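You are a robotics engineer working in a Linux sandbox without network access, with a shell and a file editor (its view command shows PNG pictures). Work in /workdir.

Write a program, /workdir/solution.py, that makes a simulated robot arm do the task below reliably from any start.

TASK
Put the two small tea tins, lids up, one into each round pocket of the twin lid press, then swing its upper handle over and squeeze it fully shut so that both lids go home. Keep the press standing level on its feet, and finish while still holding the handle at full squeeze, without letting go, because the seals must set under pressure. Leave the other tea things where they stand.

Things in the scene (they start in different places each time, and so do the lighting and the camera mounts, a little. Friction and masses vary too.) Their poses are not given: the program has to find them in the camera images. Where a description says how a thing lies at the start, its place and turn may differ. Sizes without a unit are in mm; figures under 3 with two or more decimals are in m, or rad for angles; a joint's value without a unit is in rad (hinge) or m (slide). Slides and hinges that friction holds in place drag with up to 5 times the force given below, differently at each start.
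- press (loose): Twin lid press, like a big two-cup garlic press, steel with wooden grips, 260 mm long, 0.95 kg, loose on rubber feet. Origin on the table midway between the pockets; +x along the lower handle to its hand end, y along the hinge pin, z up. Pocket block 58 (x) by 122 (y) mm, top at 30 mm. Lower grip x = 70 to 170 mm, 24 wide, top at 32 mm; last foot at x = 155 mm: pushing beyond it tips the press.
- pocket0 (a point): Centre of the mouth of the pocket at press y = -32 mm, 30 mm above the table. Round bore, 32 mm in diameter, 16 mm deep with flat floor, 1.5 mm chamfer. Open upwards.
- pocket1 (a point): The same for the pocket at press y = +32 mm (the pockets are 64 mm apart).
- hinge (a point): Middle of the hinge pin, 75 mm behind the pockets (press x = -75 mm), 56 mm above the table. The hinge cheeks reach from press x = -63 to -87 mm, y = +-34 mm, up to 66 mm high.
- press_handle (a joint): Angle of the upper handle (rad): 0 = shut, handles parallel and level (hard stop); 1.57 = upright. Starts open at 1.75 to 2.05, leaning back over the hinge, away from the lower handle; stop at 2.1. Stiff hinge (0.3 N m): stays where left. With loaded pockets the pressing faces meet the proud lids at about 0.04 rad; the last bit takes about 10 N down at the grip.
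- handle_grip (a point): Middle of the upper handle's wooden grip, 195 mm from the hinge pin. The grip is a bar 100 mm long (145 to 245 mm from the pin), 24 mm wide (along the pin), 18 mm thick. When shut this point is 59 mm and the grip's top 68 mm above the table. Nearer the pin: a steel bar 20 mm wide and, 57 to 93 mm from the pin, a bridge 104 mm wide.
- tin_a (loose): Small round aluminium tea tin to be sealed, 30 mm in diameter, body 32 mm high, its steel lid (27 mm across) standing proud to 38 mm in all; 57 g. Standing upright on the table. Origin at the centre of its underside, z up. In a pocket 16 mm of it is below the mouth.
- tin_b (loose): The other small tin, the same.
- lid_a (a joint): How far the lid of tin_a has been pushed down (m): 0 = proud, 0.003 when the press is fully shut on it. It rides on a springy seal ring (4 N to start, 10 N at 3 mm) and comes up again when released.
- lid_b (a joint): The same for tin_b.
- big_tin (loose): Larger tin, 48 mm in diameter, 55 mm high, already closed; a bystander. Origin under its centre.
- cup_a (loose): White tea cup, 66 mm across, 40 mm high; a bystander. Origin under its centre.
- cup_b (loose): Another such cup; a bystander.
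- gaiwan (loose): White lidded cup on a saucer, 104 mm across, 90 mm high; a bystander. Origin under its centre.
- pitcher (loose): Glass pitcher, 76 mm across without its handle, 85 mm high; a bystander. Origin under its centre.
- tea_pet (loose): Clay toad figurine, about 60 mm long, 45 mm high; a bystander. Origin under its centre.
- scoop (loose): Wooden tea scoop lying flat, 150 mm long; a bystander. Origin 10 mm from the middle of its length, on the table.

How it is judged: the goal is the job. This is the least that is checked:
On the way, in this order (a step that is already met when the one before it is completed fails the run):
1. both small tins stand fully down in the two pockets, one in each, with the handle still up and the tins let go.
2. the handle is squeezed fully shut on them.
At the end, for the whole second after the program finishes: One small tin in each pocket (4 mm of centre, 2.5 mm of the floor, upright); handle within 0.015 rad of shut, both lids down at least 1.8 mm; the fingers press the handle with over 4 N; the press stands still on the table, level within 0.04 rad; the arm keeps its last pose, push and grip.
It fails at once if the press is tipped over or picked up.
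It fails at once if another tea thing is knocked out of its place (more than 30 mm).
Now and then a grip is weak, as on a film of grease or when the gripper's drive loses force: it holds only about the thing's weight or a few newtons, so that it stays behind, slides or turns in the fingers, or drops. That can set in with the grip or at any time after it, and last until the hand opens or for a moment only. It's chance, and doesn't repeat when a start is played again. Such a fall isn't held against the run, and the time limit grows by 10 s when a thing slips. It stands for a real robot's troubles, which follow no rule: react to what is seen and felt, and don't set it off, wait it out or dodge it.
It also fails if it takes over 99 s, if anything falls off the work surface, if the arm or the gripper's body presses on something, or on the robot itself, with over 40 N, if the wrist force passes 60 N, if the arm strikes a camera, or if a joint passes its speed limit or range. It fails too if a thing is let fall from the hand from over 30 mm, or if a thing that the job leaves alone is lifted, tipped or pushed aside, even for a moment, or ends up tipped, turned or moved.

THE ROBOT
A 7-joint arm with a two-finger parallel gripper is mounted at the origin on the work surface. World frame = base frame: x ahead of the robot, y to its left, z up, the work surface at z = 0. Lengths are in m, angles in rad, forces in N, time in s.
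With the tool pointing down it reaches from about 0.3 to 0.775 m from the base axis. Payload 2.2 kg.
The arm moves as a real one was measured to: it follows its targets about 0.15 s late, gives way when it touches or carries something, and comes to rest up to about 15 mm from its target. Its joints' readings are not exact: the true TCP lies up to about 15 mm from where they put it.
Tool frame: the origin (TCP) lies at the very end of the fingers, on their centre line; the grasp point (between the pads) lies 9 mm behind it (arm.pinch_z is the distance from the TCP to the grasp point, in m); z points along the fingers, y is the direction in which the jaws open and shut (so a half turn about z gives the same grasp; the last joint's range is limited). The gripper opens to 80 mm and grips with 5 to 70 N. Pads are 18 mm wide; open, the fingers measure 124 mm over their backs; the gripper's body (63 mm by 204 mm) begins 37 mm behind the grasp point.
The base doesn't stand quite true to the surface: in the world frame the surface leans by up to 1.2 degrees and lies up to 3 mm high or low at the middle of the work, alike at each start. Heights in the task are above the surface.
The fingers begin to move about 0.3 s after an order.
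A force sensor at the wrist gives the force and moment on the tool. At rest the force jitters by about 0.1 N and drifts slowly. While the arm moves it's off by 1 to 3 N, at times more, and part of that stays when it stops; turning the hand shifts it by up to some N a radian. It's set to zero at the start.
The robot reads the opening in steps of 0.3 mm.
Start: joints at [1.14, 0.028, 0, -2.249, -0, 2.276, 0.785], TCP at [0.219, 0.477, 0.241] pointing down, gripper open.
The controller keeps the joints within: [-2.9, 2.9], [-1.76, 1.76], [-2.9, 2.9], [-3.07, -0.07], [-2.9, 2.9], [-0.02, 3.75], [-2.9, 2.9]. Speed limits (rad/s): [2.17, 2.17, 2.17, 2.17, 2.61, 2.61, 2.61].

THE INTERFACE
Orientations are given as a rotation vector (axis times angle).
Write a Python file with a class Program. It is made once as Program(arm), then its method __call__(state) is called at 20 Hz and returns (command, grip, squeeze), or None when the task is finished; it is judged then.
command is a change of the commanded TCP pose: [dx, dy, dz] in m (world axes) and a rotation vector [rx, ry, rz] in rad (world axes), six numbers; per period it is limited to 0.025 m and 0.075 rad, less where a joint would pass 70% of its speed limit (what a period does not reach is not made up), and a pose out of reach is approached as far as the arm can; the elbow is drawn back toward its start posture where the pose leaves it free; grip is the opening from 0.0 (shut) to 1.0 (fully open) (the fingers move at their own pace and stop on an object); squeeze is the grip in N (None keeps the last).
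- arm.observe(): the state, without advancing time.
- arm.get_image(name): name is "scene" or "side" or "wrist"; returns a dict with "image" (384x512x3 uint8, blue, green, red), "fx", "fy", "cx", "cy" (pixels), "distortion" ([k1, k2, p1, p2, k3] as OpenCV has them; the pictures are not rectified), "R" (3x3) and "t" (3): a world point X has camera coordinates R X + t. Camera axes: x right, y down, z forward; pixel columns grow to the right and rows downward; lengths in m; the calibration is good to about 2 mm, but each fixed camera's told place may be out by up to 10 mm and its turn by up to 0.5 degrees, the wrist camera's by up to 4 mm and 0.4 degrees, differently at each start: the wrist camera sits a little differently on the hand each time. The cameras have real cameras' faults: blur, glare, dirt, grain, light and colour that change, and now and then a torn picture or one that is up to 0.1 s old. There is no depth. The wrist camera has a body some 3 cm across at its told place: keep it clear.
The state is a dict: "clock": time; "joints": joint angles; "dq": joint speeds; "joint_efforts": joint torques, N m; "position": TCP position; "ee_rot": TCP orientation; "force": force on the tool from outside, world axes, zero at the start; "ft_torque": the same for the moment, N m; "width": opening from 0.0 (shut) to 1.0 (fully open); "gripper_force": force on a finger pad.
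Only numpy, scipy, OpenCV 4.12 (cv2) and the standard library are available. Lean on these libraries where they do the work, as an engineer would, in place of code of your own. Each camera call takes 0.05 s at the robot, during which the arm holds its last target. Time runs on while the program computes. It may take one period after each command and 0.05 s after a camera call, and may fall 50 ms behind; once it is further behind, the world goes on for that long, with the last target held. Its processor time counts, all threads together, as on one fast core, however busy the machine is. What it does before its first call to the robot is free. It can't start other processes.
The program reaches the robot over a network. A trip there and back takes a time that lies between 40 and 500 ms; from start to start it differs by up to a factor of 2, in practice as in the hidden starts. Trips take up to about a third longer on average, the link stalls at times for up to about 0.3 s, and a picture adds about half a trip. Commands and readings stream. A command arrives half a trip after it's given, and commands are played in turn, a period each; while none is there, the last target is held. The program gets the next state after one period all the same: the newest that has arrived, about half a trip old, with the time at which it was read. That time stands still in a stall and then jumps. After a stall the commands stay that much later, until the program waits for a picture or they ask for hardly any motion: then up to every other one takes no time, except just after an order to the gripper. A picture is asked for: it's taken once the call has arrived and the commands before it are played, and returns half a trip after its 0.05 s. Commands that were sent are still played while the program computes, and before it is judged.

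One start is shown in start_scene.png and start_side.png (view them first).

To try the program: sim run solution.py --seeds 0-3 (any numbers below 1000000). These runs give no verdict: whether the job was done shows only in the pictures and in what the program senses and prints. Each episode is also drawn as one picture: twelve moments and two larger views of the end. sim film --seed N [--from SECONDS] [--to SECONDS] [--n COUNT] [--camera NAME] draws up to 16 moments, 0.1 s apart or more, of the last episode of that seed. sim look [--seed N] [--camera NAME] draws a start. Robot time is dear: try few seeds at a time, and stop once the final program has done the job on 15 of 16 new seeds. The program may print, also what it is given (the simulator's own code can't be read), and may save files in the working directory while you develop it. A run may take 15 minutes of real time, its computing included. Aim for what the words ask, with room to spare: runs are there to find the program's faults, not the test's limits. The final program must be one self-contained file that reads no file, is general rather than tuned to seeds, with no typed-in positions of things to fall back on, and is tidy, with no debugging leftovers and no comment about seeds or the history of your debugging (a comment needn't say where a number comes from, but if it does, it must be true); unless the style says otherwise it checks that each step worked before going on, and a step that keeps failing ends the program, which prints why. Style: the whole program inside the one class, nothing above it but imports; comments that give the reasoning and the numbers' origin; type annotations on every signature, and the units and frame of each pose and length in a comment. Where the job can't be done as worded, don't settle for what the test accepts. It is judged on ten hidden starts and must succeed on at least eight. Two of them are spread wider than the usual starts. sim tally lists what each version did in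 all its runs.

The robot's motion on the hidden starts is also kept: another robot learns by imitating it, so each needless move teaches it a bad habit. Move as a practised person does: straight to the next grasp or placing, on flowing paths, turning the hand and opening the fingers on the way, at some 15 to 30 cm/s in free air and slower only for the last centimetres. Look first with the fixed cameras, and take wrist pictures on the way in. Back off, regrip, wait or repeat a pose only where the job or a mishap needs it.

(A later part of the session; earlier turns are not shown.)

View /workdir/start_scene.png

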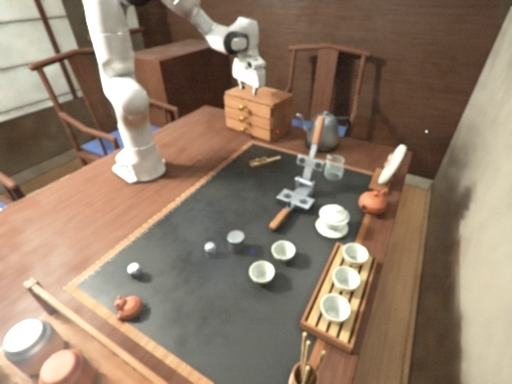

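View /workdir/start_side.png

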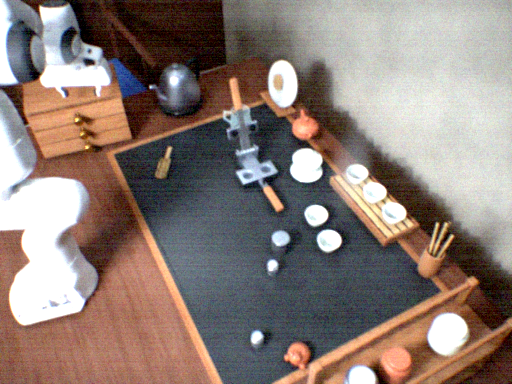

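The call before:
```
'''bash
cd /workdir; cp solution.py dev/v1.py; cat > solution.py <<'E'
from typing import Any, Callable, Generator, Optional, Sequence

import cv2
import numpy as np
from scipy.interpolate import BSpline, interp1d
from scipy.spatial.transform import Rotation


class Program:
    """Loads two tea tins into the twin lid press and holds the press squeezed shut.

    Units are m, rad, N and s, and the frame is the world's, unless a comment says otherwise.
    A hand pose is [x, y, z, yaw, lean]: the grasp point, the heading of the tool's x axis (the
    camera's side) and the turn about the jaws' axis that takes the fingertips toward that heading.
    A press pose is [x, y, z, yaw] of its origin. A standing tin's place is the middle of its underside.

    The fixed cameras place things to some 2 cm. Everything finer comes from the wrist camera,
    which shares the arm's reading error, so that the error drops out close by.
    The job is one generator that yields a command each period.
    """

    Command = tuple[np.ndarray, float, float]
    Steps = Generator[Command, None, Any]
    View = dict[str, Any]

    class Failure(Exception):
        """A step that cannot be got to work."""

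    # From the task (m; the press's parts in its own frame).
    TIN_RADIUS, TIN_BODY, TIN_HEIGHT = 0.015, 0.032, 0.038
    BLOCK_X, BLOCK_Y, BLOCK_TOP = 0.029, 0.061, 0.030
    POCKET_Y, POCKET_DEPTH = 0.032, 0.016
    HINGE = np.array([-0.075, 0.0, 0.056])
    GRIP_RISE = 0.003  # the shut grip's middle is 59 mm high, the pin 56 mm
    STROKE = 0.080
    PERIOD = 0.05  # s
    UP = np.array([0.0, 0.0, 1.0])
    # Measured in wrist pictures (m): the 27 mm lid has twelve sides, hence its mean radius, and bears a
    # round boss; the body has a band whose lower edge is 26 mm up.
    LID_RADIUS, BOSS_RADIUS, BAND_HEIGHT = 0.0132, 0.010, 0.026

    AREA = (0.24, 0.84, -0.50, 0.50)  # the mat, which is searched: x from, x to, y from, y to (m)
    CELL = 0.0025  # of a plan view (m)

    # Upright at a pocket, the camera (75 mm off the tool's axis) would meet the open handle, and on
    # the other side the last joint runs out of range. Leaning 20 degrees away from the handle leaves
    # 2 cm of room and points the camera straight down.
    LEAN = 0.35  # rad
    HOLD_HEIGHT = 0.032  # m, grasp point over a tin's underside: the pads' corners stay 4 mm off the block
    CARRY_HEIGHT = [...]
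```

        """Lowers the held tin toward hand pose `seated` until it bears; returns whether that is deep in the bore.

        The arm's joints stick at each stop, so the tin is lined up in one unbroken, slow descent. If it lands
        on the chamfer or the rim, it is worked in with a small, widening circle under a firmer push.
        """
        mouth = seated[2] + self.POCKET_DEPTH
        pose = np.r_[seated[:2], mouth + 0.018, seated[3:]]
        yield from self._glide([pose + [0, 0, 0.008, 0, 0], pose], speed=0.1, end_speed=0.025)
        rest, touched, worked = self._force(), False, 0.0
        for _ in range(int(6.0 / self.PERIOD)):
            short = self._grasp_point()[2] - seated[2]  # of the floor; good to about 4 mm
            if short > self.POCKET_DEPTH + 0.004:
                rest += 0.3 * (self._force() - rest)
            force = self._force() - rest
            if (short < 0.005 and force[2] > 4.0) or short < -0.01 or worked > 2.0 or not self._holds_tin():
                break
            touched = touched or np.linalg.norm(force) > 1.5
            if short > 0.005 and (force[2] > 3.0 or (worked and short > 0.008)):
                worked += self.PERIOD
                pose[2] -= 0.003 * self.PERIOD * np.clip(7.0 - force[2], -8.0, 6.0)
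            elif short > self.POCKET_DEPTH and pose[2] < mouth + 0.005 and np.linalg.norm(self.miss[:2]) > 0.001:
                pose[2] -= 0.006 * self.PERIOD  # not lined up yet
            else:
                pose[2] -= 0.025 * self.PERIOD
            if touched:
                pose[:2] += 0.002 * self.PERIOD * force[:2]
            circling = min(0.006 * worked, 0.005) * self._heading(8.0 * worked) * (short > 0.008)
            yield self._aim(pose + np.r_[circling, 0, 0], servo=not touched and short > self.POCKET_DEPTH - 0.004)
        pose[2] = self._grasp_point()[2]
        yield self._aim(pose, servo=False)
        return pose[2] < seated[2] + 0.005

    def _shut(self, angle: float) -> Steps:
        """Takes the handle, last seen at `angle`, swings it over and keeps it squeezed."""
        # Up in front of the handle, and over its end only once the fingers are higher than that (0.3 m).
        over = self._over_handle(angle)
        rise = np.r_[self.press[:2], 0.345, over[3], max(over[4], 0.2)]
        corners = [self.pose + [0, 0, 0.1, 0, 0], rise, np.r_[over[:2], 0.345, over[3:]], over]
        for _ in range(self.TRIES):
            yield from self._glide(corners, opening=self.READY)
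            if (yield from self._take_handle(angle)) and (yield from self._swing()) and (yield from self._bear_down()):
                return
            print("The grip on the handle did not hold; taking it again.")
            angle = yield from self._let_go_handle()
            corners = [self.pose + [0, 0, 0.04, 0, 0], self._over_handle(angle)]
        raise self.Failure("the handle could not be held shut")

    def _over_handle(self, angle: float) -> np.ndarray:
        """The hand pose that looks at the handle's end from 6 cm, leaning back as the handle does.

        It leans back less, or forward, to keep the wrist (0.2 m up the tool) within 0.72 m of the base's axis.
        """
        point = self._on_handle(angle, self.HOLD_RADIUS)
        leans = np.arange(min(self.UPRIGHT - angle, 0.0), 0.5, 0.02)
        wrists = point + 0.26 * np.sin(leans)[:, None] * self._heading(self.press[3])
        lean = leans[np.maximum(np.hypot(wrists[:, 0], wrists[:, 1]), 0.72).argmin()]
        return np.r_[point - 0.062 * self._attitude(self._facing(), lean).apply(self.UP), self._facing(), lean]

    def _take_handle(self, angle: float) -> Steps:
        """From the pose over the handle, looks and grips it; returns whether it is between the fingers."""
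        yield from self._settle(0.008)
        point, match, _ = self._look(lambda view: self._locate_handle(view, angle), 0.22, calibrate=True)
        if match < 0.1:
            raise self.Failure("the wrist camera does not show the handle")
        yield from self._grasp(np.r_[point, self.pose[3:]], -self._attitude(*self.pose[3:]).apply(self.UP), 60.0)
        return self._holds_handle()

    def _swing(self) -> Steps:
        """Swings the gripped handle down to the lids; returns whether the grip held.

        The hinge may need 1.5 N m, enough to lift the 1 kg press by its hinge end and drag it. So the hand
        pushes 8 N along the handle to hold the press down, and until the handle is upright it turns a little
        faster than the handle, so that the pads' friction (about 0.5 N m) helps. From there on the handle
        pivots between the pads. Along the handle and along the pin the hand gives way to the force it feels.
        """
        held_at = self._handle_polar(self._grasp_point())[1]
        point, yaw, lean = self.pose[:3], self.pose[3], self.pose[4]
        angle, radius = self._handle_polar(point)
        forward, across = self._heading(self.press[3]), self._heading(self.press[3] + np.pi / 2)
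        aside, rate = (point - self.press[:3]) @ across, 0.0
        preload = 0.006 * max(np.sin(angle), 0.0)  # the arm yields about 1 mm per N
        crest = min(self.UPRIGHT, angle - 0.01)
        leans = ([min(0.2, crest - 0.3), crest - 0.2, crest, angle], [0.0, *[lean + 1.1 * (angle - crest)] * 2, lean])
        for _ in range(int(10.0 / self.PERIOD)):
            now, reach = self._handle_polar(self._grasp_point())
            force = self._force() - self.rest
            if not self._holds_handle() or reach < held_at - 0.009 or np.linalg.norm(force) > 28.0:
                return False
            if angle < 0.0:
                return True
            push = force @ (np.cos(now) * forward + np.sin(now) * self.UP)
            radius += 0.0015 * self.PERIOD * (push - 8.0 * min(1.0, 1.2 * np.sin(now))) - min(preload, 0.0015)
            preload = max(preload - 0.0015, 0.0)
            aside += 0.0015 * self.PERIOD * (force @ across)
            top = 0.7 if now < self.UPRIGHT else np.clip(0.1 * push, 0.1, 0.5)  # rad/s; slow until the push is on
            rate = min(rate + 0.9 * self.PERIOD, top, 0.17 + 2.0 * angle)
            angle -= rate * self.PERIOD
            point = self._on_handle(angle, radius) + aside * across
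            yield self._aim(np.r_[point, yaw, np.interp(angle, *leans)], servo=False)
        return False

    def _bear_down(self) -> Steps:
        """Pushes the handle onto its stop; returns whether it is held there.

        The lids need 10 N, the hinge up to 7 N and the pads' friction about 3 N; the push is 27 N.
        """
        self.squeeze = 70.0
        pose, steady = self.pose.copy(), 0
        for _ in range(int(6.0 / self.PERIOD)):
            force = self._force() - self.rest
            angle = self._handle_polar(self._grasp_point())[0]  # at the stop this reads -0.07 to 0
            if not self._holds_handle() or angle < -0.11:  # the fingers are sliding down past the handle
                return False
            steady = steady + 1 if force[2] > 23.0 else 0
            if steady >= 8:
                if angle > 0.025:
                    raise self.Failure("something under the handle keeps it from shutting")
                return True
            pose[2] -= self.PERIOD * np.clip(0.0022 * (27.0 - force[2]), -0.02, 0.035)
            pose[:2] += self.PERIOD * 0.001 * force[:2]
            yield self._aim(pose, servo=False)
        return False

    # ------------------------------------------------------------------ after a mishap

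    def _let_go_handle(self) -> Steps:
        """Takes off the push and opens the hand; returns about where the handle was left."""
        left = self._grasp_point()
        self.opening = self.READY
        yield from self._glide([np.r_[left, self.pose[3:]]], servo=False)
        yield from self._open(self.READY)
        seen, match = self._find_press(self._picture("side"))
        if match > 1.4 and 0.006 < np.linalg.norm((seen - self.press_seen)[:2]) < 0.15:  # it was dragged along
            self.press, self.press_seen = self.press + seen - self.press_seen, seen
        return float(np.clip(self._handle_polar(left)[0] + 0.1, 0.04, 2.1))  # a pad's width behind the fingers

    def _is_loaded(self, side: float) -> Steps:
        """Whether the tin, last held near its pocket, stands in there after all: a second look, from higher up."""
        if np.linalg.norm((self.pose[:3] - self._pocket(side))[:2]) > 0.04:
            return False
        yield from self._glide([self.pose + [0, 0, 0.02, 0, 0], self._over_pocket(side)], opening=self.READY)
        yield from self._settle(0.008)
        self._update_press()
        return self._look(lambda view: self._locate_seated_tin(view, side), 0.25)[1] > 0.2

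    def _search(self, home: np.ndarray) -> Steps:
        """Lifts the hand out of the way; returns the likely places of the tin that stood at `home`, best first.

        They are the small bright spots that are new since the start in the fixed views, and `home` itself.
        """
        yield from self._glide([np.r_[self.pose[:2], 0.21, self.pose[3:]]], opening=self.READY)
        yield from self._settle(0.01)
        views, spots = [self._picture("side"), self._picture("scene")], []
        joints = self._joint_frames()[0]
        limbs = np.linspace(joints[1:], np.r_[joints[2:], [self._grasp_point()]], 6).reshape(-1, 3)
        for view, start in zip(views, self.fixed):
            view["t"], view["new"] = start["t"], view["light"] - start["light"]
            for limb, pixel in zip(limbs, self._project(view, limbs)):  # blank the arm, 0.1 m round its line
                radius = int(0.1 * view["fx"] / np.linalg.norm(limb - view["eye"]))
                cv2.circle(view["new"], pixel.round().astype(int).tolist(), radius, 0.0, -1)
            plan = self._plan(view, "new", 0.025, self.AREA, 2.5)
            spots.append(np.maximum(plan - np.maximum(self._ring(plan, 0.035)[-4], np.median(plan)), 0.0))
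        found, values = self._peaks(self._both_views(*spots), self.AREA, 2, 15)
        places = [np.r_[place, 0.0] for place in found[values > 0.03]]
        area = (home[0] - 0.05, home[0] + 0.05, home[1] - 0.05, home[1] + 0.05)
        now, then = (self._lid_map(view, self.TIN_HEIGHT, area, 0.023)[12:-12, 12:-12].max() for view in (views[0], self.fixed[0]))
        if now > 0.4 * then:
            places.insert(0, home)
        # Behind the pockets the open handle is in the hand's way.
        places = [place for place in places if self._in_press(place)[0] > -0.02 or abs(self._in_press(place)[1]) > 0.2]
        if not places:
            raise self.Failure("a lost tin shows nowhere within the hand's reach")
        return places

    def _stand_up(self, lying: np.ndarray, home: np.ndarray) -> Steps:
        """Stands the tin that lies at `lying` ([x, y, z] of its middle, heading of its lid) up at `home`.

        The hand takes it leaning toward the lid, and turns 75 degrees about the jaws' axis: more would bring
        the camera or the wrist down to the table, and the tin rocks upright from up to 40 degrees.
        """
        middle = np.pi / 4 + np.arctan2(lying[1], lying[0])  # the yaw with the last joint at zero
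        yaw = middle + np.clip((lying[3] - middle + np.pi) % (2 * np.pi) - np.pi, -2.65, 2.65)
        grasp = np.r_[lying[:3] + 0.006 * self._heading(lying[3]) + 0.002 * self.UP, yaw, -0.4]
        yield from self._travel(grasp + [0, 0, 0.06, 0, 0], opening=0.048)
        yield from self._settle(0.005)
        yield from self._grasp(grasp, self.UP, 45.0)
        if not self._holds_tin():
            raise self.Failure("a fallen tin cannot be grasped where it lies")
        yaw = self._clear_yaw(home, np.pi, 0.9)
        pose = np.r_[home + self.shift + 0.05 * self.UP, yaw, 0.9]
        yield from self._travel(pose, stop=lambda: not self._holds_tin())
        yield from self._settle(0.005)
        rest = self._force()
        while self._holds_tin() and self._force()[2] < rest[2] + 2.5 and pose[2] > self.shift[2] + 0.008:
            pose[2] -= 0.025 * self.PERIOD
            yield self._aim(pose, servo=False)
        yield self._aim(np.r_[pose[:2], self._grasp_point()[2], pose[3:]], servo=False)
        yield from self._open(self.READY)

    # ------------------------------------------------------------------ geometry

    @staticmethod
    def _heading(yaw: float) -> np.ndarray:
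        return np.array([np.cos(yaw), np.sin(yaw), 0.0])

    @staticmethod
    def _attitude(yaw: float, lean: float) -> Rotation:
        return Rotation.from_euler("ZXY", [yaw, np.pi, lean])

    @staticmethod
    def _circle(count: int) -> np.ndarray:
        """`count` points round the level unit circle."""
        turns = np.arange(count) * 2 * np.pi / count
        return np.c_[np.cos(turns), np.sin(turns), 0 * turns]

    @staticmethod
    def _lattice(*axes: Sequence[float]) -> np.ndarray:
        return np.stack(np.meshgrid(*axes, indexing="ij"), -1).reshape(-1, len(axes))

    @staticmethod
    def _placed(poses: np.ndarray, points: np.ndarray) -> np.ndarray:
        """`points` (n, 3) of a thing's own frame at each of its `poses` (m, [x, y, z, yaw]): (m, n, 3)."""
        cos, sin = np.cos(poses[:, 3:]), np.sin(poses[:, 3:])
        x, y, z = points.T
        return poses[:, None, :3] + np.stack([cos * x - sin * y, sin * x + cos * y, 0 * cos + z], -1)

    def _on_press(self, point: Sequence[float], press: Optional[np.ndarray] = None) -> np.ndarray:
        """The world position of a point of the press's frame."""
        return self._placed((self.press if press is None else press)[None], np.array([point]))[0, 0]

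    def _in_press(self, points: np.ndarray) -> np.ndarray:
        """Press-frame positions of `points` (..., 3) seen by the fixed cameras."""
        return (points - self.press_seen[:3]) @ Rotation.from_euler("z", self.press_seen[3]).as_matrix()

    def _pocket(self, side: float, press: Optional[np.ndarray] = None) -> np.ndarray:
        """The middle of a pocket's floor."""
        return self._on_press([0.0, side * self.POCKET_Y, self.BLOCK_TOP - self.POCKET_DEPTH], press)

    def _facing(self) -> float:
        """The hand's yaw with the jaws along the pin and the camera on the hinge's side."""
        return (self.press[3] + 1.5 * np.pi) % (2 * np.pi) - 0.5 * np.pi

    def _handle_points(self, angle: float, points: np.ndarray) -> np.ndarray:
        """Press-frame positions of `points` given as [from the pin, along the pin, off the grip's middle plane]."""
        return self.HINGE + Rotation.from_euler("y", -angle).apply(points + self.GRIP_RISE * self.UP)

    def _on_handle(self, angle: float, radius: float) -> np.ndarray:
        return self._on_press(self._handle_points(angle, np.array([radius, 0.0, 0.0])))

    def _handle_polar(self, point: np.ndarray) -> tuple[float, float]:
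        """The angle at which the handle passes through `point`, and how far from the pin."""
        arm = point - self._on_press(self.HINGE)
        ahead = arm @ self._heading(self.press[3])
        radius = float(np.hypot(ahead, arm[2]))
        return float(np.arctan2(arm[2], ahead) - self.GRIP_RISE / radius), radius

    # ------------------------------------------------------------------ motion

    def _grasp_point(self) -> np.ndarray:
        return self.state["position"] - Rotation.from_rotvec(self.state["ee_rot"]).apply(self.UP) * self.arm.pinch_z

    def _force(self) -> np.ndarray:
        return np.array(self.state["force"])

    def _gap(self) -> float:
        return self.state["width"] * self.STROKE

    def _holds_tin(self) -> bool:
        return 0.0235 < self._gap() < 0.034  # by the body (30 mm) or the lid (27 mm); the pads give 2 mm

    def _holds_handle(self) -> bool:
        return 0.0205 < self._gap() < 0.027  # the grip is 24 mm wide

    def _joint_frames(self) -> tuple[np.ndarray, np.ndarray]:
        """The joints' places and axes. The links are the Panda's (a, d, alpha after Craig), which match the readings."""
        links = zip((0, 0, 0, 0.0825, -0.0825, 0, 0.088), (0.333, 0, 0.316, 0, 0.384, 0, 0), (0, -1, 1, 1, -1, 1, 1))
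        place, turn, places, axes = np.zeros(3), Rotation.identity(), [], []
        for (a, d, quarters), joint in zip(links, self.state["joints"]):
            place = place + turn.apply([a, 0.0, 0.0])
            turn = turn * Rotation.from_euler("XZ", [quarters * np.pi / 2, joint])
            axes.append(turn.apply(self.UP))
            place = place + d * axes[-1]
            places.append(place)
        return np.array(places), np.array(axes)

    def _top_speed(self, tangent: np.ndarray) -> float:
        """The rate along `tangent` (a change of hand pose) that takes some joint to 50% of its speed limit.

        The controller drops what it cannot do at 70%, and the arm would be left off its path.
        """
        places, axes = self._joint_frames()
        jacobian = np.c_[np.cross(axes, self._grasp_point() - places), axes].T
        twist = np.r_[tangent[:3], tangent[3] * self.UP + tangent[4] * self._heading(self.pose[3] - np.pi / 2)]
        rates = np.linalg.lstsq(jacobian, twist, rcond=None)[0]
        return 0.5 / max(np.abs(rates / ([2.17] * 4 + [2.61] * 3)).max(), 1e-6)

    def _aim(self, pose: np.ndarray, servo: bool = True) -> Command:
        """The command that heads for hand pose `pose`.

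        With `servo`, the arm's standing error is integrated away. It is taken against the pose wanted
        LAG ago, and hardly along the motion or at speed, where it is mostly a matter of timing.
        """
        clock = self.state["clock"]
        stamp = max(clock, self.trail[-1][0] + self.PERIOD) if self.trail else clock
        self.trail = self.trail[-30:] + [np.r_[stamp, pose]]
        if not servo:
            self.trim[:3] += self.NUDGE * self.miss
            self.miss = np.zeros(3)
        elif stamp - clock < 2 * self.PERIOD:  # not on the stale readings of a stall
            trail = np.array(self.trail).T
            times = clock - self.LAG + np.array([-0.1, 0.0, 0.1])
            early, due, late = np.transpose([np.interp(times, trail[0], row) for row in trail[1:]])
            velocity = (late - early) / 0.2
            wanted, turn = self._attitude(*due[3:]), Rotation.from_rotvec(self.state["ee_rot"])
            miss = due[:3] + wanted.apply(self.hang) - self._grasp_point() - turn.apply(self.hang)
            miss -= velocity[:3] * (miss @ velocity[:3]) / (velocity[:3] @ velocity[:3] + 0.005 ** 2)
            calm = 1.0 / (1.0 + (np.linalg.norm(velocity) / 0.08) ** 2)
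            self.miss = calm * miss
            self.trim += self.PERIOD * np.r_[2.0 * self.miss, calm * (wanted * turn.inv()).as_rotvec()]
        self.pose = np.array(pose)
        turn = Rotation.from_rotvec(self.trim[3:]) * self._attitude(*pose[3:])
        tcp = pose[:3] + self.trim[:3] + self.NUDGE * self.miss + turn.apply(self.UP) * self.arm.pinch_z
        change = np.r_[tcp - self.sent[0], (turn * self.sent[1].inv()).as_rotvec()]
        self.sent = (tcp, turn)
        return change, self.opening / self.STROKE, self.squeeze

    def _glide(self, corners: Sequence[np.ndarray], speed: float = 0.28, opening: Optional[float] = None,
               stop: Optional[Callable[[], bool]] = None, end_speed: float = 0.002, servo: bool = True) -> Steps:
        """Moves to the last hand pose of `corners`, rounding the others, or brakes early once `stop()`.

        `opening` is set after the first 5 cm, when the fingers are clear of what they held.
        """
        points = np.array([self.pose, *corners])
        degree = min(2, len(corners))
        knots = np.r_[[0.0] * degree, np.linspace(0, 1, len(points) - degree + 1), [1.0] * degree]
        path = BSpline(knots, points, degree)(np.linspace(0, 1, 200))
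        # A radian of turning counts as 0.25 m of path.
        along = np.r_[0.0, np.cumsum(np.linalg.norm(np.diff(path, axis=0) * [1, 1, 1, 0.25, 0.25], axis=1) + 1e-9)]
        pose_at = interp1d(along, path, axis=0, fill_value="extrapolate")
        done, rate, end = 0.0, 0.0, along[-1]
        while done < end:
            if stop and stop():
                end = min(end, done + rate ** 2 / 2.0)
            limit = max(self._top_speed((pose_at(done + 0.001) - pose_at(done)) / 0.001), 0.04)
            # Speeding up at 0.8 m/s^2, and slowing at half that.
            rate = min(speed, limit, rate + 0.8 * self.PERIOD, np.sqrt(2 * 0.4 * (end - done) + end_speed ** 2))
            done = min(done + rate * self.PERIOD, end)
            if opening is not None and done > min(0.05, end / 2):
                self.opening = opening
            yield self._aim(pose_at(done), servo)

    def _travel(self, goal: np.ndarray, opening: Optional[float] = None,
                stop: Optional[Callable[[], bool]] = None) -> Steps:
        """Goes to hand pose `goal` in one arc over the tea things."""
        first, last = self.pose.copy(), goal.copy()
        first[2], last[2] = max(first[2], self.CARRY_HEIGHT), max(last[2], self.CARRY_HEIGHT)
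        corners = [first, last, goal]
        if self.pose[2] > 0.22 and self._in_press(self.pose[:3])[0] < 0.1:
            # From the start the way leads over the open handle (0.3 m high), on an arc round the base: a
            # straight line passes so close to that that the shoulder flips and joint 1 runs out of range.
            hinge = self._on_press(self.HINGE)
            bearings = np.arctan2(first[1], first[0]) - 0.15, np.arctan2(hinge[1], hinge[0]) - 0.15
            corners = [np.r_[0.6 * self._heading(bearing)[:2], 0.35, first[3:] + share * (goal - first)[3:]]
                       for bearing, share in zip(bearings, (0.1, 0.5))]
            last[:2] *= max(1.0, 0.5 / np.linalg.norm(last[:2]))
            corners += [last + [0, 0, 0.03, 0, 0], goal]
        yield from self._glide(corners, opening=opening, stop=stop)

    def _settle(self, tolerance: float) -> Steps:
        """Holds the pose until the arm has slowed enough for a sharp picture, within `tolerance` of it."""
        for count in range(int(2.5 / self.PERIOD)):
            if count >= 3 and np.linalg.norm(self.pose[:3] - self._grasp_point()) < tolerance:
                return
            yield self._aim(self.pose)
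        if np.linalg.norm(self.pose[:3] - self._grasp_point()) > 0.03:
            raise self.Failure("the arm cannot reach where it has to go")

    def _open(self, opening: float) -> Steps:
        self.opening = opening
        for _ in range(int(1.5 / self.PERIOD)):
            yield self._aim(self.pose, servo=False)
            if self._gap() > opening - 0.008:
                return
        raise self.Failure("the fingers do not open")

    # ------------------------------------------------------------------ pictures

    def _picture(self, name: str, calibrate: bool = False) -> View:
        """A camera's picture and calibration, with its grey, log-brightness and orangeness and the camera's place."""
        view = dict(self.arm.get_image(name))
        self.state = self.arm.observe()
        image = cv2.GaussianBlur(view["image"].astype(np.float32), (0, 0), 0.7)
        view["grey"] = cv2.transform(image, np.full((1, 3), 1 / 3))
        view["light"] = np.log(view["grey"] + 15.0)
        view["orange"] = (image[..., 2] - image[..., 0]) / (view["grey"] + 20.0)
        view["R"], view["t"] = np.array(view["R"]), np.array(view["t"])
        if name == "wrist":
            if self.told_mount is None:  # the first picture, taken at rest
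                turn = Rotation.from_rotvec(self.state["ee_rot"]).as_matrix()
                self.told_mount = (view["R"] @ turn, view["R"] @ self.state["position"] + view["t"])
            # The tool's pose at the exposure follows from the camera's.
            view["tool_R"] = view["R"].T @ self.told_mount[0]
            view["tcp"] = view["R"].T @ (self.told_mount[1] - view["t"])
            if calibrate:
                self._fit_mount(view)
            view["t"] = view["t"] - view["R"] @ view["tool_R"] @ self.mount
        view["eye"] = -view["R"].T @ view["t"]
        return view

    def _look(self, locate: Callable[[View], tuple[np.ndarray, float]], good: float,
              calibrate: bool = False) -> tuple[np.ndarray, float, View]:
        """The fit, its match and the wrist picture; as a picture may be torn, the best of three if under `good`."""
        looks: list[tuple[np.ndarray, float, Program.View]] = []
        while len(looks) < 3 and not (looks and looks[-1][1] > good):
            view = self._picture("wrist", calibrate)
            looks.append((*locate(view), view))
        return max(looks, key=lambda look: look[1])

    @staticmethod
    def _project(view: View, points: np.ndarray) -> np.ndarray:
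        """Pixels of world `points` (..., 3); cv2.projectPoints is slow on this many, as it adds Jacobians."""
        seen = (points @ view["R"].T + view["t"]).astype(np.float32)
        x, y = seen[..., 0] / seen[..., 2], seen[..., 1] / seen[..., 2]
        k1, k2, p1, p2, k3 = (float(k) for k in view["distortion"])
        r2 = np.minimum(x * x + y * y, 1.5)
        radial = 1 + r2 * (k1 + r2 * (k2 + r2 * k3))
        return np.stack([view["fx"] * (x * radial + 2 * p1 * x * y + p2 * (r2 + 2 * x * x)) + view["cx"],
                         view["fy"] * (y * radial + 2 * p2 * x * y + p1 * (r2 + 2 * y * y)) + view["cy"]], -1)

    @staticmethod
    def _read(image: np.ndarray, pixels: np.ndarray) -> np.ndarray:
        return cv2.remap(image, pixels.astype(np.float32), None, cv2.INTER_LINEAR, borderMode=cv2.BORDER_REPLICATE)

    def _sample(self, view: View, channel: str, points: np.ndarray) -> np.ndarray:
        return self._read(view[channel], self._project(view, points))

    def _contrast(self, view: View, channel: str, points: np.ndarray, outward: np.ndarray, width: float) -> np.ndarray:
        """The channel `width` pixels inside an outline's `points` (m, n, 3) less that outside them."""
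        pixels = self._project(view, points)
        step = self._project(view, points + 0.001 * outward) - pixels
        step *= width / np.linalg.norm(step, axis=-1, keepdims=True)
        return self._read(view[channel], pixels - step) - self._read(view[channel], pixels + step)

    def _alignment(self, view: View, points: np.ndarray, tangents: np.ndarray) -> np.ndarray:
        """How well edges or thin lines, bright or dark, follow each of m curves (m, n, 3): 1 at best, 0 by chance."""
        if "edges" not in view:  # the gradient at twice its angle, with a length that saturates from 6 grey levels
            right, down = (cv2.Sobel(view["grey"], -1, *order) / 8 for order in ((1, 0), (0, 1)))
            edges = np.dstack([right ** 2 - down ** 2, 2 * right * down]) / (np.hypot(right, down)[..., None] + 6) ** 2
            view["edges"] = cv2.GaussianBlur(edges, (0, 0), 0.8)
        pixels = self._project(view, points)
        run = self._project(view, points + 0.001 * tangents) - pixels
        twice = 2 * np.arctan2(run[..., 1], run[..., 0])
        seen = self._read(view["edges"], pixels)
        return -(seen[..., 0] * np.cos(twice) + seen[..., 1] * np.sin(twice)).mean(1)

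    def _climb(self, score: Callable[[np.ndarray], np.ndarray], start: np.ndarray, basis: np.ndarray,
               steps: Sequence[float]) -> tuple[np.ndarray, float]:
        """Pattern search along the rows of `basis`; `score` rates a whole batch of guesses at once."""
        moves = self._lattice(*[(0.0, -1.0, 1.0)] * len(basis)) @ basis
        for step in steps:
            for _ in range(6):
                scores = score(start + step * moves)
                start = start + step * moves[scores.argmax()]
                if scores.argmax() == 0:
                    break
        return start, float(scores.max())

    # ------------------------------------------------------------------ coarse search

    def _plan(self, view: View, channel: str, height: float, area: Sequence[float], blur: float) -> np.ndarray:
        """The picture laid flat on the level plane at `height` (rows along x), blurred by `blur` cells."""
        x, y = np.meshgrid(np.arange(*area[:2], self.CELL), np.arange(*area[2:], self.CELL), indexing="ij")
        return cv2.GaussianBlur(self._sample(view, channel, np.stack([x, y, 0 * x + height], -1)), (0, 0), blur)

    def _ring(self, plan: np.ndarray, radius: float) -> np.ndarray:
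        """For each cell, the values of 16 cells on a circle round it, sorted."""
        return np.sort([cv2.warpAffine(plan, np.c_[np.eye(2), shift], plan.shape[::-1], borderMode=cv2.BORDER_REPLICATE)
                        for shift in radius / self.CELL * self._circle(16)[:, :2]], axis=0)

    def _peaks(self, plan: np.ndarray, area: Sequence[float], count: int, apart: int) -> tuple[np.ndarray, np.ndarray]:
        """The places (x, y) and values of the highest local maxima of a plan view."""
        cells = np.argwhere(plan == cv2.dilate(plan, np.ones((apart, apart))))
        values = plan[tuple(cells.T)]
        best = np.argsort(-values)[:count]
        return cells[best] * self.CELL + [area[0], area[2]], values[best]

    @staticmethod
    def _both_views(side: np.ndarray, scene: np.ndarray) -> np.ndarray:
        """Joins two plans of evidence that may be 2 cm apart. The side view leads: glare can blind the other."""
        return side * np.sqrt(cv2.dilate(scene, cv2.getStructuringElement(cv2.MORPH_ELLIPSE, (15, 15))) + 0.15)

    def _press_match(self, view: View, poses: np.ndarray) -> np.ndarray:
        """Correlation with a bright block with two dark pockets, plus that with an orange lower grip (2 at best)."""
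        points = self._lattice(np.arange(-28, 190, 4), np.arange(-72, 73, 4), [30])  # mm, press frame
        x, y = points[:, 0], np.abs(points[:, 1])
        off_pocket = np.hypot(x, y - 32)
        block = (np.abs(x) < 27) & (y < 59) & (off_pocket > 18)
        dark = (off_pocket < 13) | ((y > 66) & (x < 40)) | ((x > 44) & (x < 56) & (y > 20))
        grip = (x > 74) & (x < 166) & (y < 9)
        plain = ((x > 74) & (y > 22) & (y < 32)) | ((x > 180) & (y < 30)) | ((np.abs(x) < 28) & (y < 9))
        total = np.zeros(len(poses))
        for channel, high, low in (("light", block, dark), ("orange", grip, plain)):
            model = high[high | low] - high[high | low].mean()
            seen = self._sample(view, channel, self._placed(poses, points[high | low] / 1000))
            total += seen @ model / (len(model) * model.std() * np.hypot(seen.std(axis=1), 0.03))
        return total

    def _find_press(self, view: View) -> tuple[np.ndarray, float]:
        """The press's pose and its match: every two dark spots 64 mm apart are tried as its pockets."""
        plan = self._plan(view, "light", self.BLOCK_TOP, self.AREA, 1.2)
        darkness = self._ring(plan, 0.022)[3:11].mean(0) - cv2.GaussianBlur(plan, (0, 0), 2)
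        spots, _ = self._peaks(darkness, self.AREA, 80, 7)
        apart = spots[:, None] - spots[None]
        i, j = np.nonzero(np.abs(np.linalg.norm(apart, axis=2) - 2 * self.POCKET_Y) < 0.014)
        if not len(i):
            return np.zeros(4), 0.0
        poses = np.c_[(spots[i] + spots[j]) / 2, 0 * i, np.arctan2(apart[i, j, 1], apart[i, j, 0]) + np.pi / 2]
        basis = np.diag([1.0, 1.0, 0.0, 9.0])[[0, 1, 3]]
        return max((self._climb(lambda guesses: self._press_match(view, guesses), pose, basis, (0.004, 0.002, 0.001))
                    for pose in poses[np.argsort(-self._press_match(view, poses))[:3]]), key=lambda found: found[1])

    def _lid_map(self, view: View, height: float, area: Sequence[float], radius: float) -> np.ndarray:
        """How much each cell looks like a lid: colourless, and brighter than nearly all of a circle round it."""
        plan = self._plan(view, "light", height, area, 1.2)
        tint = self._plan(view, "orange", height, area, 2.0)
        excess = cv2.GaussianBlur(plan, (0, 0), 1.5) - self._ring(plan, radius)[-3:].mean(0)
        return np.maximum(excess, 0) * np.clip(1.5 - np.abs(tint - np.median(tint)) / 0.25, 0, 1)

    def _find_tins(self) -> list[np.ndarray]:
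        """Likely places of standing tins, best first. A tin scores from 0.27 up, other things up to 0.23."""
        lids = self._both_views(*(self._lid_map(view, self.TIN_HEIGHT, self.AREA, 0.023) for view in self.fixed))
        spots, values = self._peaks(lids, self.AREA, 12, 15)
        tins = np.c_[spots, 0 * values][values > 0.1]
        x, y = self._in_press(tins)[:, 0], np.abs(self._in_press(tins)[:, 1])
        return list(tins[~((x < 0.04) & (y < 0.15)) & ~((x < 0.175) & (y < 0.02))])  # glints on the press

    def _find_handle(self) -> float:
        """The open handle's angle: where both fixed views show an orange bar, with none beside it or past its end."""
        bar = self._lattice(np.linspace(0.15, 0.24, 16), (-0.005, 0.005), (0.0,))
        beside = np.r_[bar * [1, 5, 1], self._lattice((0.125, 0.135, 0.255, 0.265), (-0.005, 0.0, 0.005), (0.0,))]
        angles = np.arange(1.74, 2.07, 0.01)
        scores = np.zeros(len(angles))
        for points, sign in ((bar, 1.0), (beside, -1.0)):
            world = np.array([self._placed(self.press_seen[None], self._handle_points(a, points))[0] for a in angles])
            scores += sign * sum(self._sample(view, "orange", world).mean(1) for view in self.fixed)
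        return float(angles[scores.argmax()])

    def _tall_things(self, near: np.ndarray) -> np.ndarray:
        """Places (x, y) within 16 cm of `near` where the side view shows the outline of the pitcher or the gaiwan.

        The glass is too faint to be found by its brightness alone.
        """
        circle = self._circle(32)  # x toward the camera
        foot, flank, rim = circle[circle[:, 0] > 0.3], np.repeat(circle[[8, 24]], 6, axis=0), circle[circle[:, 0] < 0.3]
        outline = np.r_[0.033 * foot, 0.038 * flank + np.outer(np.tile(np.linspace(0.015, 0.045, 6), 2), self.UP),
                        0.034 * rim + 0.085 * self.UP]
        sight = self.fixed[0]["eye"] - near
        facing = Rotation.from_euler("z", np.arctan2(sight[1], sight[0]))
        places = near * [1, 1, 0] + self._lattice(*[np.arange(-0.16, 0.161, 0.005)] * 2, [0.0])
        places = places[np.abs(self._in_press(places)[:, 1]) > 0.1]  # beside the press
        step = self._contrast(self.fixed[0], "light", places[:, None] + facing.apply(outline),
                              facing.apply(np.r_[foot, flank, rim]), 2.0)
        match = np.tanh(step / 0.12).mean(1)
        return places[match > max(0.62, 0.85 * match.max()), :2]

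    def _things(self, view: View) -> np.ndarray:
        """For each pixel, from 0 to 1, how much brighter or more orange it is than the mat round it."""
        if "things" not in view:
            mat = np.log(cv2.medianBlur(view["grey"].astype(np.uint8), 71) + 15.0)
            tint = cv2.medianBlur((view["orange"] * 100 + 100).clip(0, 255).astype(np.uint8), 71) / 100 - 1
            excess = np.maximum(view["light"] - mat - 0.1, view["orange"] - tint - 0.15)
            view["things"] = np.clip(excess / 0.2, 0, 1).astype(np.float32)
        return view["things"]

    def _clear_yaw(self, tin: np.ndarray, leeway: float, lean: float) -> float:
        """The yaw, within `leeway` of the press's, at which the hand best clears its neighbours with a tin at `tin`.

        A point round the hand counts as taken as far as both fixed views show something there.
        """
        # Tool frame, from the grasp point: round the opened fingers, 12 mm under the body, and under the wrist.
        fingers = self._lattice((-0.016, 0.0, 0.016), (-0.056, -0.046, -0.036, 0.036, 0.046, 0.056), (-0.005, -0.02))
        body = self._lattice((-0.03, -0.015, 0.0, 0.015), np.arange(-0.115, 0.116, 0.01), (-0.025,))
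        shank = self._lattice((-0.06,), np.arange(-0.1, 0.101, 0.02), np.arange(-0.2, -0.05, 0.02))
        local = self._attitude(0.0, lean).apply(np.r_[fingers, body, shank])
        local = local[(np.hypot(local[:, 0], local[:, 1]) > 0.033) & (local[:, 2] < 0.04)]  # off the tin, and low
        turns = np.linspace(-leeway, leeway, 2 * int(leeway / 0.085) + 1)
        poses = np.c_[np.tile(tin + self.HOLD_HEIGHT * self.UP, (len(turns), 1)), self._facing() + turns]
        points = self._placed(poses, local)
        taken = np.minimum(*(self._read(self._things(view), self._project(view, points)) for view in self.fixed))
        if np.linalg.norm(self._in_press(tin)[:2]) < self.POCKET_Y + 0.005:  # at a pocket the block is no obstacle
            taken *= (np.abs(self._in_press(points)[..., 1]) > 0.085) | (self._in_press(points)[..., 0] > 0.08)
            apart = np.linalg.norm(points[:, :, None, :2] - self._tall_things(tin), axis=-1).min(-1, initial=1.0)
            taken += np.clip((0.05 - apart) / 0.01, 0, 2)
        # The back of the wrist and the body's ends keep off the rack 6 cm beyond the mat's right edge, the wrist
        # is neither cramped nor stretched (0.42 to 0.76 m from the base's axis), and the last joint has room.
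        ends = [[-0.05, 0.0, -0.24], [0.0, -0.105, -0.07], [0.0, 0.105, -0.07]]
        ends = self._placed(poses, self._attitude(0.0, lean).apply(ends))
        reach = np.hypot(ends[:, 0, 0], ends[:, 0, 1])
        last_joint = np.abs(np.pi / 4 + np.arctan2(tin[1], tin[0]) - poses[:, 3])
        excess = np.c_[self.AREA[2] - 0.025 - ends[..., 1].min(1), 0.42 - reach, reach - 0.76, last_joint - 2.3]
        cost = taken.sum(1) + np.maximum(excess, 0.0) @ [1000, 100, 500, 50] + 2.0 * np.abs(turns)
        return float(poses[cost.argmin(), 3])

    # ------------------------------------------------------------------ fine fits in the wrist picture

    def _fit_mount(self, view: View) -> None:
        """Finds where the camera really sits from the edges of the two black pads, in all such pictures so far.

        As measured in wrist pictures, a pad is 17.2 mm wide and 8.5 mm thick, and its sharp edges run
        from 4 to 18.5 mm behind the TCP.
        """
        share = np.linspace(0.12, 0.88, 10)[:, None]
        edges = []  # mm, tool frame: points, the direction off the pad, and whether the white finger lies there
        for sign in (-1.0, 1.0):
            inner, outer = sign * (500 * self._gap() + np.array([0.5, 8.5]))
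            for start, end, outward, white in (([8.6, outer, -4], [8.6, outer, -18.5], [0, sign, 0], 1),
                                               ([8.6, outer, -18.5], [-8.6, outer, -18.5], [0, sign, 0], 1),
                                               ([8.6, inner, -4], [8.6, outer + 4 * sign, -4], [1, 0, 1], 0),
                                               ([-8.6, inner, -18.5], [-8.6, outer, -18.5], [-1, 0, -1], 0)):
                edges.append(np.c_[start + share * np.subtract(end, start), np.tile([*outward, white], (len(share), 1))])
        edges, told = np.concatenate(edges), dict(view)

        def score(mounts: np.ndarray, width: float) -> np.ndarray:
            points = (edges[:, :3] / 1000 - mounts[:, None]) @ told["tool_R"].T + told["tcp"]
            step = np.tanh(self._contrast(told, "light", points, edges[:, 3:6] @ told["tool_R"].T, width) / 0.6)
            return np.where(edges[:, 6] > 0, -step, np.abs(step)).mean(1)

        guesses = self._lattice(*[np.linspace(-0.005, 0.005, 11)] * 3)
        self.pad_scores.append(score)
        self.pad_votes = self.pad_votes + score(guesses, 2.0)
        self.mount, _ = self._climb(lambda mounts: sum(each(mounts, 1.2) for each in self.pad_scores),
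                                    guesses[np.argmax(self.pad_votes)], np.eye(3), (0.0005, 0.0002))

    def _locate_tin(self, view: View, guess: np.ndarray) -> tuple[np.ndarray, float]:
        """The place of the tin that stands within 4 cm of `guess`, and its match (0.6 to 0.85 for a clear one)."""
        area = (guess[0] - 0.065, guess[0] + 0.065, guess[1] - 0.065, guess[1] + 0.065)
        spots, _ = self._peaks(self._lid_map(view, guess[2] + self.TIN_HEIGHT, area, 0.021), area, 3, 11)
        fits = [self._fit_outline(view, np.r_[spot, guess[2]]) for spot in spots if np.linalg.norm(spot - guess[:2]) < 0.04]
        return max(fits, key=lambda fit: fit[1], default=(guess, 0.0))

    def _fit_outline(self, view: View, tin: np.ndarray) -> tuple[np.ndarray, float]:
        """Fits a standing tin whose top is bright against the mat; its apparent size gives its distance.

        The top's outline is the lid's rim, or the body's shoulder where that shows beyond it.
        """
        outward = self._circle(48)
        sight = tin + self.TIN_HEIGHT * self.UP - view["eye"]
        lid = self.LID_RADIUS * outward + self.TIN_HEIGHT * self.UP
        shoulder = self.TIN_RADIUS * outward + self.TIN_BODY * self.UP
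        centre = self._project(view, tin + self.TIN_HEIGHT * self.UP)
        reach = [np.linalg.norm(self._project(view, tin + rim) - centre, axis=1) for rim in (lid, shoulder)]
        outline = np.where((reach[1] > reach[0])[:, None], shoulder, lid)

        def score(tins: np.ndarray, width: float = 1.3) -> np.ndarray:
            return np.tanh(self._contrast(view, "grey", tins[:, None] + outline, outward, width) / 90).mean(1)

        basis = np.array([[1.0, 0.0, 0.0], [0.0, 1.0, 0.0], -3 * sight / sight[2]])
        aside = np.linspace(-0.005, 0.005, 11)
        guesses = tin + self._lattice(aside, aside, np.linspace(-0.005, 0.005, 5)) @ basis
        return self._climb(score, guesses[score(guesses, 3.0).argmax()], basis, (0.0006, 0.0003, 0.0001))

    def _circle_match(self, view: View, centres: np.ndarray, axes: np.ndarray, radius: float,
                      sector: tuple[float, float] = (0.0, 4.0)) -> np.ndarray:
        """The alignment of circles round `centres` (m, 3) in the xy planes of `axes`, over a `sector` (middle, half-width)."""
        circle = self._circle(48)
        circle = circle[circle @ self._heading(sector[0]) >= np.cos(min(sector[1], np.pi)) - 1e-9]
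        to_world = np.swapaxes(axes, -1, -2)
        return self._alignment(view, centres[:, None] + radius * circle @ to_world, np.cross(self.UP, circle) @ to_world)

    def _fit_top(self, view: View, lid: np.ndarray, axes: np.ndarray, spread: Sequence[float]) -> tuple[np.ndarray, float]:
        """Fits a lid's middle by its thin circles, which show even against the steel block; a clear match is 0.5 to 0.9.

        `lid` is a guess, good to within `spread` (toward the camera's side, along the jaws, along the sight).
        The columns of `axes` are the first two of these directions and the tin's axis.
        """
        band = (self.TIN_HEIGHT - self.BAND_HEIGHT) * axes[:, 2]
        toward = (view["eye"] - lid) @ axes
        near = np.arctan2(toward[1], toward[0])

        def score(lids: np.ndarray) -> np.ndarray:
            return (self._circle_match(view, lids, axes, self.BOSS_RADIUS)
                    + 0.4 * self._circle_match(view, lids, axes, self.LID_RADIUS, (near + np.pi, 1.9))
                    + 0.3 * self._circle_match(view, lids - band, axes, self.TIN_RADIUS, (near, 1.0)))

        basis = np.array([axes[:, 0], axes[:, 1], 4 * (lid - view["eye"]) / np.linalg.norm(toward)])
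        guesses = lid + self._lattice(*(np.arange(-half, half + 1e-6, 0.0005) for half in np.divide(spread, [1, 1, 4]))) @ basis
        return self._climb(score, guesses[score(guesses).argmax()], basis, (0.0002, 0.0001))

    def _upright_match(self, view: View, tin: np.ndarray) -> float:
        """The alignment of a standing tin's lid, for comparison with that of a lying tin."""
        lid = (tin + self.TIN_HEIGHT * self.UP)[None]
        return float(self._circle_match(view, lid, np.eye(3), self.LID_RADIUS)[0])

    def _locate_held_tin(self, view: View) -> tuple[np.ndarray, float]:
        """The held tin's underside from the grasp point (tool frame), and its turn about the jaws' axis.

        The lid fixes the tin's top, the near arc of its foot the turn. If glare hides the lid, the tin is
        taken to sit as it was grasped.
        """
        grasp = view["tcp"] - view["tool_R"][:, 2] * self.arm.pinch_z
        axes = view["tool_R"] @ self._attitude(0.0, self.LEAN).inv().as_matrix()
        underside, tilt = grasp - self.HOLD_HEIGHT * axes[:, 2], 0.0
        lid, match = self._fit_top(view, underside + self.TIN_HEIGHT * axes[:, 2], axes, (0.007, 0.0025, 0.008))
        if match > 0.3:
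            tilts = np.arange(-0.3, 0.301, 0.005)
            frames = axes @ Rotation.from_euler("y", tilts[:, None]).as_matrix()
            feet = lid - self.TIN_HEIGHT * frames[:, :, 2]
            fit = self._circle_match(view, feet + 0.001 * frames[:, :, 2], frames, self.TIN_RADIUS, (0.45, 1.1))
            best = np.argmax(fit - 0.4 * np.abs(tilts))
            underside, tilt = feet[best], float(tilts[best])
        return view["tool_R"].T @ (underside - grasp), tilt

    def _locate_seated_tin(self, view: View, side: float) -> tuple[np.ndarray, float]:
        """The lid of a tin that stands on a pocket's floor, and its match; that is 0 for one standing higher."""
        due = self._pocket(side) + (self.TIN_HEIGHT - 0.002) * self.UP  # the block's fit comes out about 2 mm high
        lid, match = self._fit_top(view, due, Rotation.from_euler("z", self.pose[3]).as_matrix(), (0.003, 0.003, 0.004))
        return lid, match * (np.linalg.norm((lid - due)[:2]) < 0.0045 and lid[2] < due[2] + 0.008)

    def _locate_lying_tin(self, view: View, guess: np.ndarray) -> tuple[np.ndarray, float]:
        """The pose ([x, y, z] of its middle, heading of its lid) of a tin lying within 3 cm of `guess`, and its match."""
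        # In the tin's frame (x toward the lid): its two flanks, and the upper arcs of its ends, band and shoulder.
        half, arc = self.TIN_HEIGHT / 2, self._circle(32)[2:15, [2, 0, 1]]
        flanks = self._lattice(np.linspace(-0.017, 0.011, 14), (-self.TIN_RADIUS, self.TIN_RADIUS), (0.0,))
        rings = ((0.0, self.TIN_RADIUS), (0.003, self.TIN_RADIUS), (self.BAND_HEIGHT, self.TIN_RADIUS),
                 (self.TIN_BODY, self.TIN_RADIUS), (self.TIN_HEIGHT, self.LID_RADIUS))
        points = np.concatenate([flanks] + [radius * arc + [height - half, 0.0, 0.0] for height, radius in rings])
        tangents = np.concatenate([0 * flanks + [1.0, 0.0, 0.0]] + [np.cross([1.0, 0.0, 0.0], arc)] * len(rings))

        def score(poses: np.ndarray, every: int = 1) -> np.ndarray:
            turned = self._placed(poses * [0, 0, 0, 1], tangents[::every])
            return self._alignment(view, self._placed(poses, points[::every]), turned)

        aside = np.arange(-0.03, 0.031, 0.002)
        guesses = np.r_[guess, 0.0] + self._lattice(aside, aside, [self.TIN_RADIUS], np.arange(32) * np.pi / 16)
        basis = np.diag([1.0, 1.0, 0.0, 60.0])[[0, 1, 3]]
        return max((self._climb(score, pose, basis, (0.001, 0.0004)) for pose in guesses[np.argsort(-score(guesses, 3))[:20]]),
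                   key=lambda fit: fit[1])

    def _locate_block(self, view: View) -> tuple[np.ndarray, float]:
        """The press's pose from the outline of its block's top, less where the bars join it, and its match."""
        outline = np.concatenate([
            np.c_[self._lattice(xs, ys, [self.BLOCK_TOP]), np.tile(outward, (len(xs) * len(ys), 1))]
            for sign in (-1.0, 1.0) for xs, ys, outward in (
                (np.linspace(-0.026, 0.026, 22), [sign * self.BLOCK_Y], [0, sign, 0]),
                ([-self.BLOCK_X], sign * np.linspace(0.028, 0.058, 12), [-1, 0, 0]),
                ([self.BLOCK_X], sign * np.linspace(0.013, 0.058, 16), [1, 0, 0]))])
        outward = Rotation.from_euler("z", self.press[3]).apply(outline[:, 3:])

        def score(poses: np.ndarray, width: float = 1.3) -> np.ndarray:
            return np.tanh(self._contrast(view, "grey", self._placed(poses, outline[:, :3]), outward, width) / 70).mean(1)

        sight = self._on_press([0.0, 0.0, self.BLOCK_TOP]) - view["eye"]
        basis = np.array([[1.0, 0, 0, 0], [0, 1.0, 0, 0], [*(-2 * sight / sight[2]), 0], [0, 0, 0, 15.0]])
        aside = np.arange(-0.024, 0.025, 0.004)
        guesses = self.press + self._lattice(aside, aside, (-0.004, 0.0, 0.004), (-0.004, 0.0, 0.004)) @ basis
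        pose, _ = self._climb(lambda poses: score(poses, 4.0), guesses[score(guesses, 8.0).argmax()], basis, (0.002, 0.001))
        return self._climb(score, pose, basis, (0.0006, 0.0003, 0.0001))

    def _locate_handle(self, view: View, angle: float) -> tuple[np.ndarray, float]:
        """The point to grip the handle at, from the wooden grip's outline near `angle`, and its match."""
        corners = self._lattice((0.148, 0.242), (-0.009, 0.009), (-0.006, 0.006))
        corners = np.concatenate([corners + bevel for bevel in 0.003 * np.r_[np.eye(3), -np.eye(3)]])

        def score(guesses: np.ndarray, width: float = 1.5) -> np.ndarray:
            """Each guess is the handle's angle, and how far it is off along the pin and away from it."""
            rims = []
            for turn, aside, outward in guesses:
                points = self._placed(self.press[None], self._handle_points(turn, corners + [outward, aside, 0.0]))[0]
                hull = cv2.convexHull(self._project(view, points).astype(np.float32))[:, 0]
                hull = np.r_[hull, hull[:1]]
                along = np.r_[0.0, np.cumsum(np.linalg.norm(np.diff(hull, axis=0), axis=1))]
                rims.append([np.interp(np.linspace(0, along[-1], 80, endpoint=False), along, row) for row in hull.T])
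            rims = np.transpose(rims, (0, 2, 1))
            normal = (np.roll(rims, -1, 1) - np.roll(rims, 1, 1))[..., ::-1] * [1, -1]
            normal *= width / np.linalg.norm(normal, axis=-1, keepdims=True)
            step = self._read(view["orange"], rims - normal) - self._read(view["orange"], rims + normal)
            return np.tanh(step / 0.4).mean(1) - 0.03 * (guesses[:, 2] / 0.005) ** 2

        guesses = self._lattice(angle + np.arange(-0.2, 0.201, 0.025), np.arange(-0.015, 0.016, 0.005), [0.0])
        basis = np.diag([4.0, 1.0, 1.0])
        fit, _ = self._climb(lambda fits: score(fits, 5.0), guesses[score(guesses, 10.0).argmax()], basis, (0.002,))
        fit, match = self._climb(score, fit, basis, (0.001, 0.0004))
        # 3.5 mm toward the grip's top, since the pads creep the other way as the handle pivots between them.
        return self._on_press(self._handle_points(fit[0], np.array([self.HOLD_RADIUS + fit[2], fit[1], 0.0035]))), match
E
python3 - <<'E'
s=open('/workdir/dev/wrap.py').read()
a=s.index("        x=''\n"); b=s.index("        print('%.1f %s %s %s'")
s=s[:a]+'''        x=''
        if n=='_locate_handle': x='polar'+fmt(self._handle_polar(r[0]))
        if n=='_locate_seated_tin': x=fmt(Rotation.from_euler('z',-self.press[3]).apply(r[0]-self.press[:3])-[0,0,.052])
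        if n=='_locate_held_tin': x=fmt(self._attitude(0.,self.LEAN).apply(r[0]))+fmt(self.last_top)
        if n=='_fit_top': self.last_top=r[1]; return
        if n=='_insert': x=fmt(self._grasp_point()-self.a0)+' T%.1f'%(self.state['clock']-self.t0)
        if n in('_swing','_bear_down'): x='polar '+fmt(self._handle_polar(self._grasp_point()))+' F'+str(np.round(self._force(),1))+' gap %.1f'%(self._gap()*1000)
'''+s[b:]
s=s.replace("self.a0=a[0][:3]","self.a0=a[0][:3]; self.t0=self.state['clock']").replace("_is_seated ","_locate_seated_tin _fit_top _search _is_loaded _locate_lying_tin _upright_match _let_go_handle ").replace("def _picture(self,name,**k):\n        v=super()._picture(name,**k)","def _picture(self,name,*a,**k):\n        v=super()._picture(name,*a,**k)")
open('/workdir/dev/wrap.py','w').write(s)
E
cat > dev/show.py <<'E'
from off import *
log,pics,ev=pickle.load(open('data/run_%s.pkl'%sys.argv[1],'rb'))
a,P=mk(); ims=[]
sel=[int(x) for x in sys.argv[3:]] or range(3,len(pics))
s=2 if len(sel)<=4 else 1
for k in sel:
    c=pics[k]; im=big(c,s)
    for i,n,name,r in ev:
        if n-1!=k or r is None: continue
        if name=='_locate_tin': dots(P,c,im,circ(r[0]+[0,0,.038],.0135,12),s=s)
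        if name=='_locate_seated_tin': dots(P,c,im,circ(r[0],.01,12),s=s)
        if name=='_locate_lying_tin': dots(P,c,im,P._placed(r[0][None],np.array([[-.019,.015,0],[-.019,-.015,0],[.013,.015,0],[.013,-.015,0],[.019,0,.013],[.025,0,0]])),(255,0,0),s=s)
        if name=='_locate_held_tin': dots(P,c,im,circ(c['tcp']-c['tool_R'][:,2]*.0088+c['tool_R']@r[0],.015,12),s=s)
        if name=='_locate_block':
            for sd in(-1,1): dots(P,c,im,circ(P._pocket(sd,r[0])+[0,0,.016],.0175,12),(0,160,0),s=s)
        if name=='_locate_handle':
            P.press=c['press']; th=P._handle_polar(r[0])[0]-.0158; dots(P,c,im,P._placed(P.press[None],P._handle_points(th,P._lattice((.148,.242),(-.012,.012),(-.009,.009))))[0]+r[0]-P._on_press(P._handle_points(th,np.array([.221,0,.0035]))),s=s)
    cv2.putText(im,'%d t=%.1f'%(k,c['state']['clock']),(5,20),0,.6,(0,255,255),2); ims.append(im)
tile(ims,2 if s==2 else 4,'pics/%s.png'%sys.argv[2])
E
cat > dev/t3.py <<'E'
from off import *
a,P=mk()
for r in '12571 12574 16824 16825 16832 8190 8189 8191'.split():
    log,pics,ev=pickle.load(open('data/run_%s.pkl'%r,'rb')); k=0
    for i,n,name,x in ev:
        if name=='_is_seated':
            side=(-1,1)[min(k,1)]; k+=1
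            c=pics[n-1]; c['grey']=cv2.GaussianBlur(c['image'].astype('f'),(0,0),.7).mean(2); P.press=c['press'].copy(); P.pose=log[i-1][1]; t=time.process_time()
            l,m=P._locate_seated_tin(c,side); print(r,side,'%.2f'%m,(l-P._pocket(side))*1000,'%.3f'%(time.process_time()-t))
for r in '21544 21545 21546 21547 23333 23671'.split():
    log,pics,ev=pickle.load(open('data/run_%s.pkl'%r,'rb')); a,P=mk()
    a.d={'side':pics[1],'scene':dict(pics[2],t=pics[2]['t'])}; a.state=log[0][0]; tins,_=P._survey()
    a.d={'side':pics[-4],'scene':pics[-3]}; a.state=P.state=pics[-3]['state']; P._glide=P._settle=lambda *a,**k:iter(())
    pk=P._peaks
    def spy(*a):
        r=pk(*a); print('   ',r[0].ravel()*1000,r[1]*100); return r
    P._peaks=spy
    try: next(P._search(tins[0]))
    except StopIteration as e: print(r,tins[0]*1000,np.array(e.value).ravel()*1000)
    except Exception as e: print(r,repr(e))
E
python3 dev/t3.py
```

```text
12571 -1 0.84 [-0.8  0.8 33.4] 0.013
12571 1 0.66 [-0.9  1.3 35.3] 0.011
12574 -1 0.48 [ 1.   0.4 33.1] 0.013
12574 1 0.35 [-0.1 -0.8 33.5] 0.011
16824 -1 0.76 [ 0.8  0.3 33.8] 0.010
16824 1 0.68 [ 0.8  0.8 37.5] 0.010
16825 -1 0.43 [ 1.6 -1.  32.8] 0.011
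16825 1 0.50 [ 1.8 -0.2 34.6] 0.011
16832 -1 0.71 [ 2.5  1.1 33.5] 0.010
16832 1 0.58 [ 1.9  1.2 36. ] 0.009
8190 -1 0.29 [-0.5 -0.7 37.1] 0.009
8190 1 0.77 [-0.2  2.2 37.1] 0.010
8189 -1 0.28 [-0.2 -2.2 36. ] 0.011
8189 1 0.32 [ 0.8  3.6 36. ] 0.011
8191 -1 0.34 [-0.8  3.8 39.7] 0.010
8191 1 0.22 [ 0.9 -2.2 36. ] 0.012
    [ 435.   -85.   407.5 -302.5] [50.9 39.9]
21544 [ 380.  -287.5    0. ] [ 435.   -85.     0.   407.5 -302.5    0. ]
    [ 387.5 -127.5  452.5 -350. ] [80.4 40.5]
21545 [ 425.  -337.5    0. ] [ 387.5 -127.5    0.   452.5 -350.     0. ]
    [ 397.5  -75.   475.  -280. ] [117.6  22.4]
21546 [ 480. -250.    0.] [ 397.5  -75.     0.   475.  -280.     0. ]
    [ 645.  -287.5  837.5  317.5] [107.8  33.5]
21547 [ 610. -285.    0.] [ 645.  -287.5    0. ]
    [ 507.5   -7.5  620.  -387.5] [165.8  12. ]
23333 [ 595.  -367.5    0. ] [ 507.5   -7.5    0.   620.  -387.5    0. ]
    [487.5  57.5 567.5 -22.5] [33.8 18.9]
23671 [ 482.5 -190.     0. ] [487.5  57.5   0.  567.5 -22.5   0. ]
```

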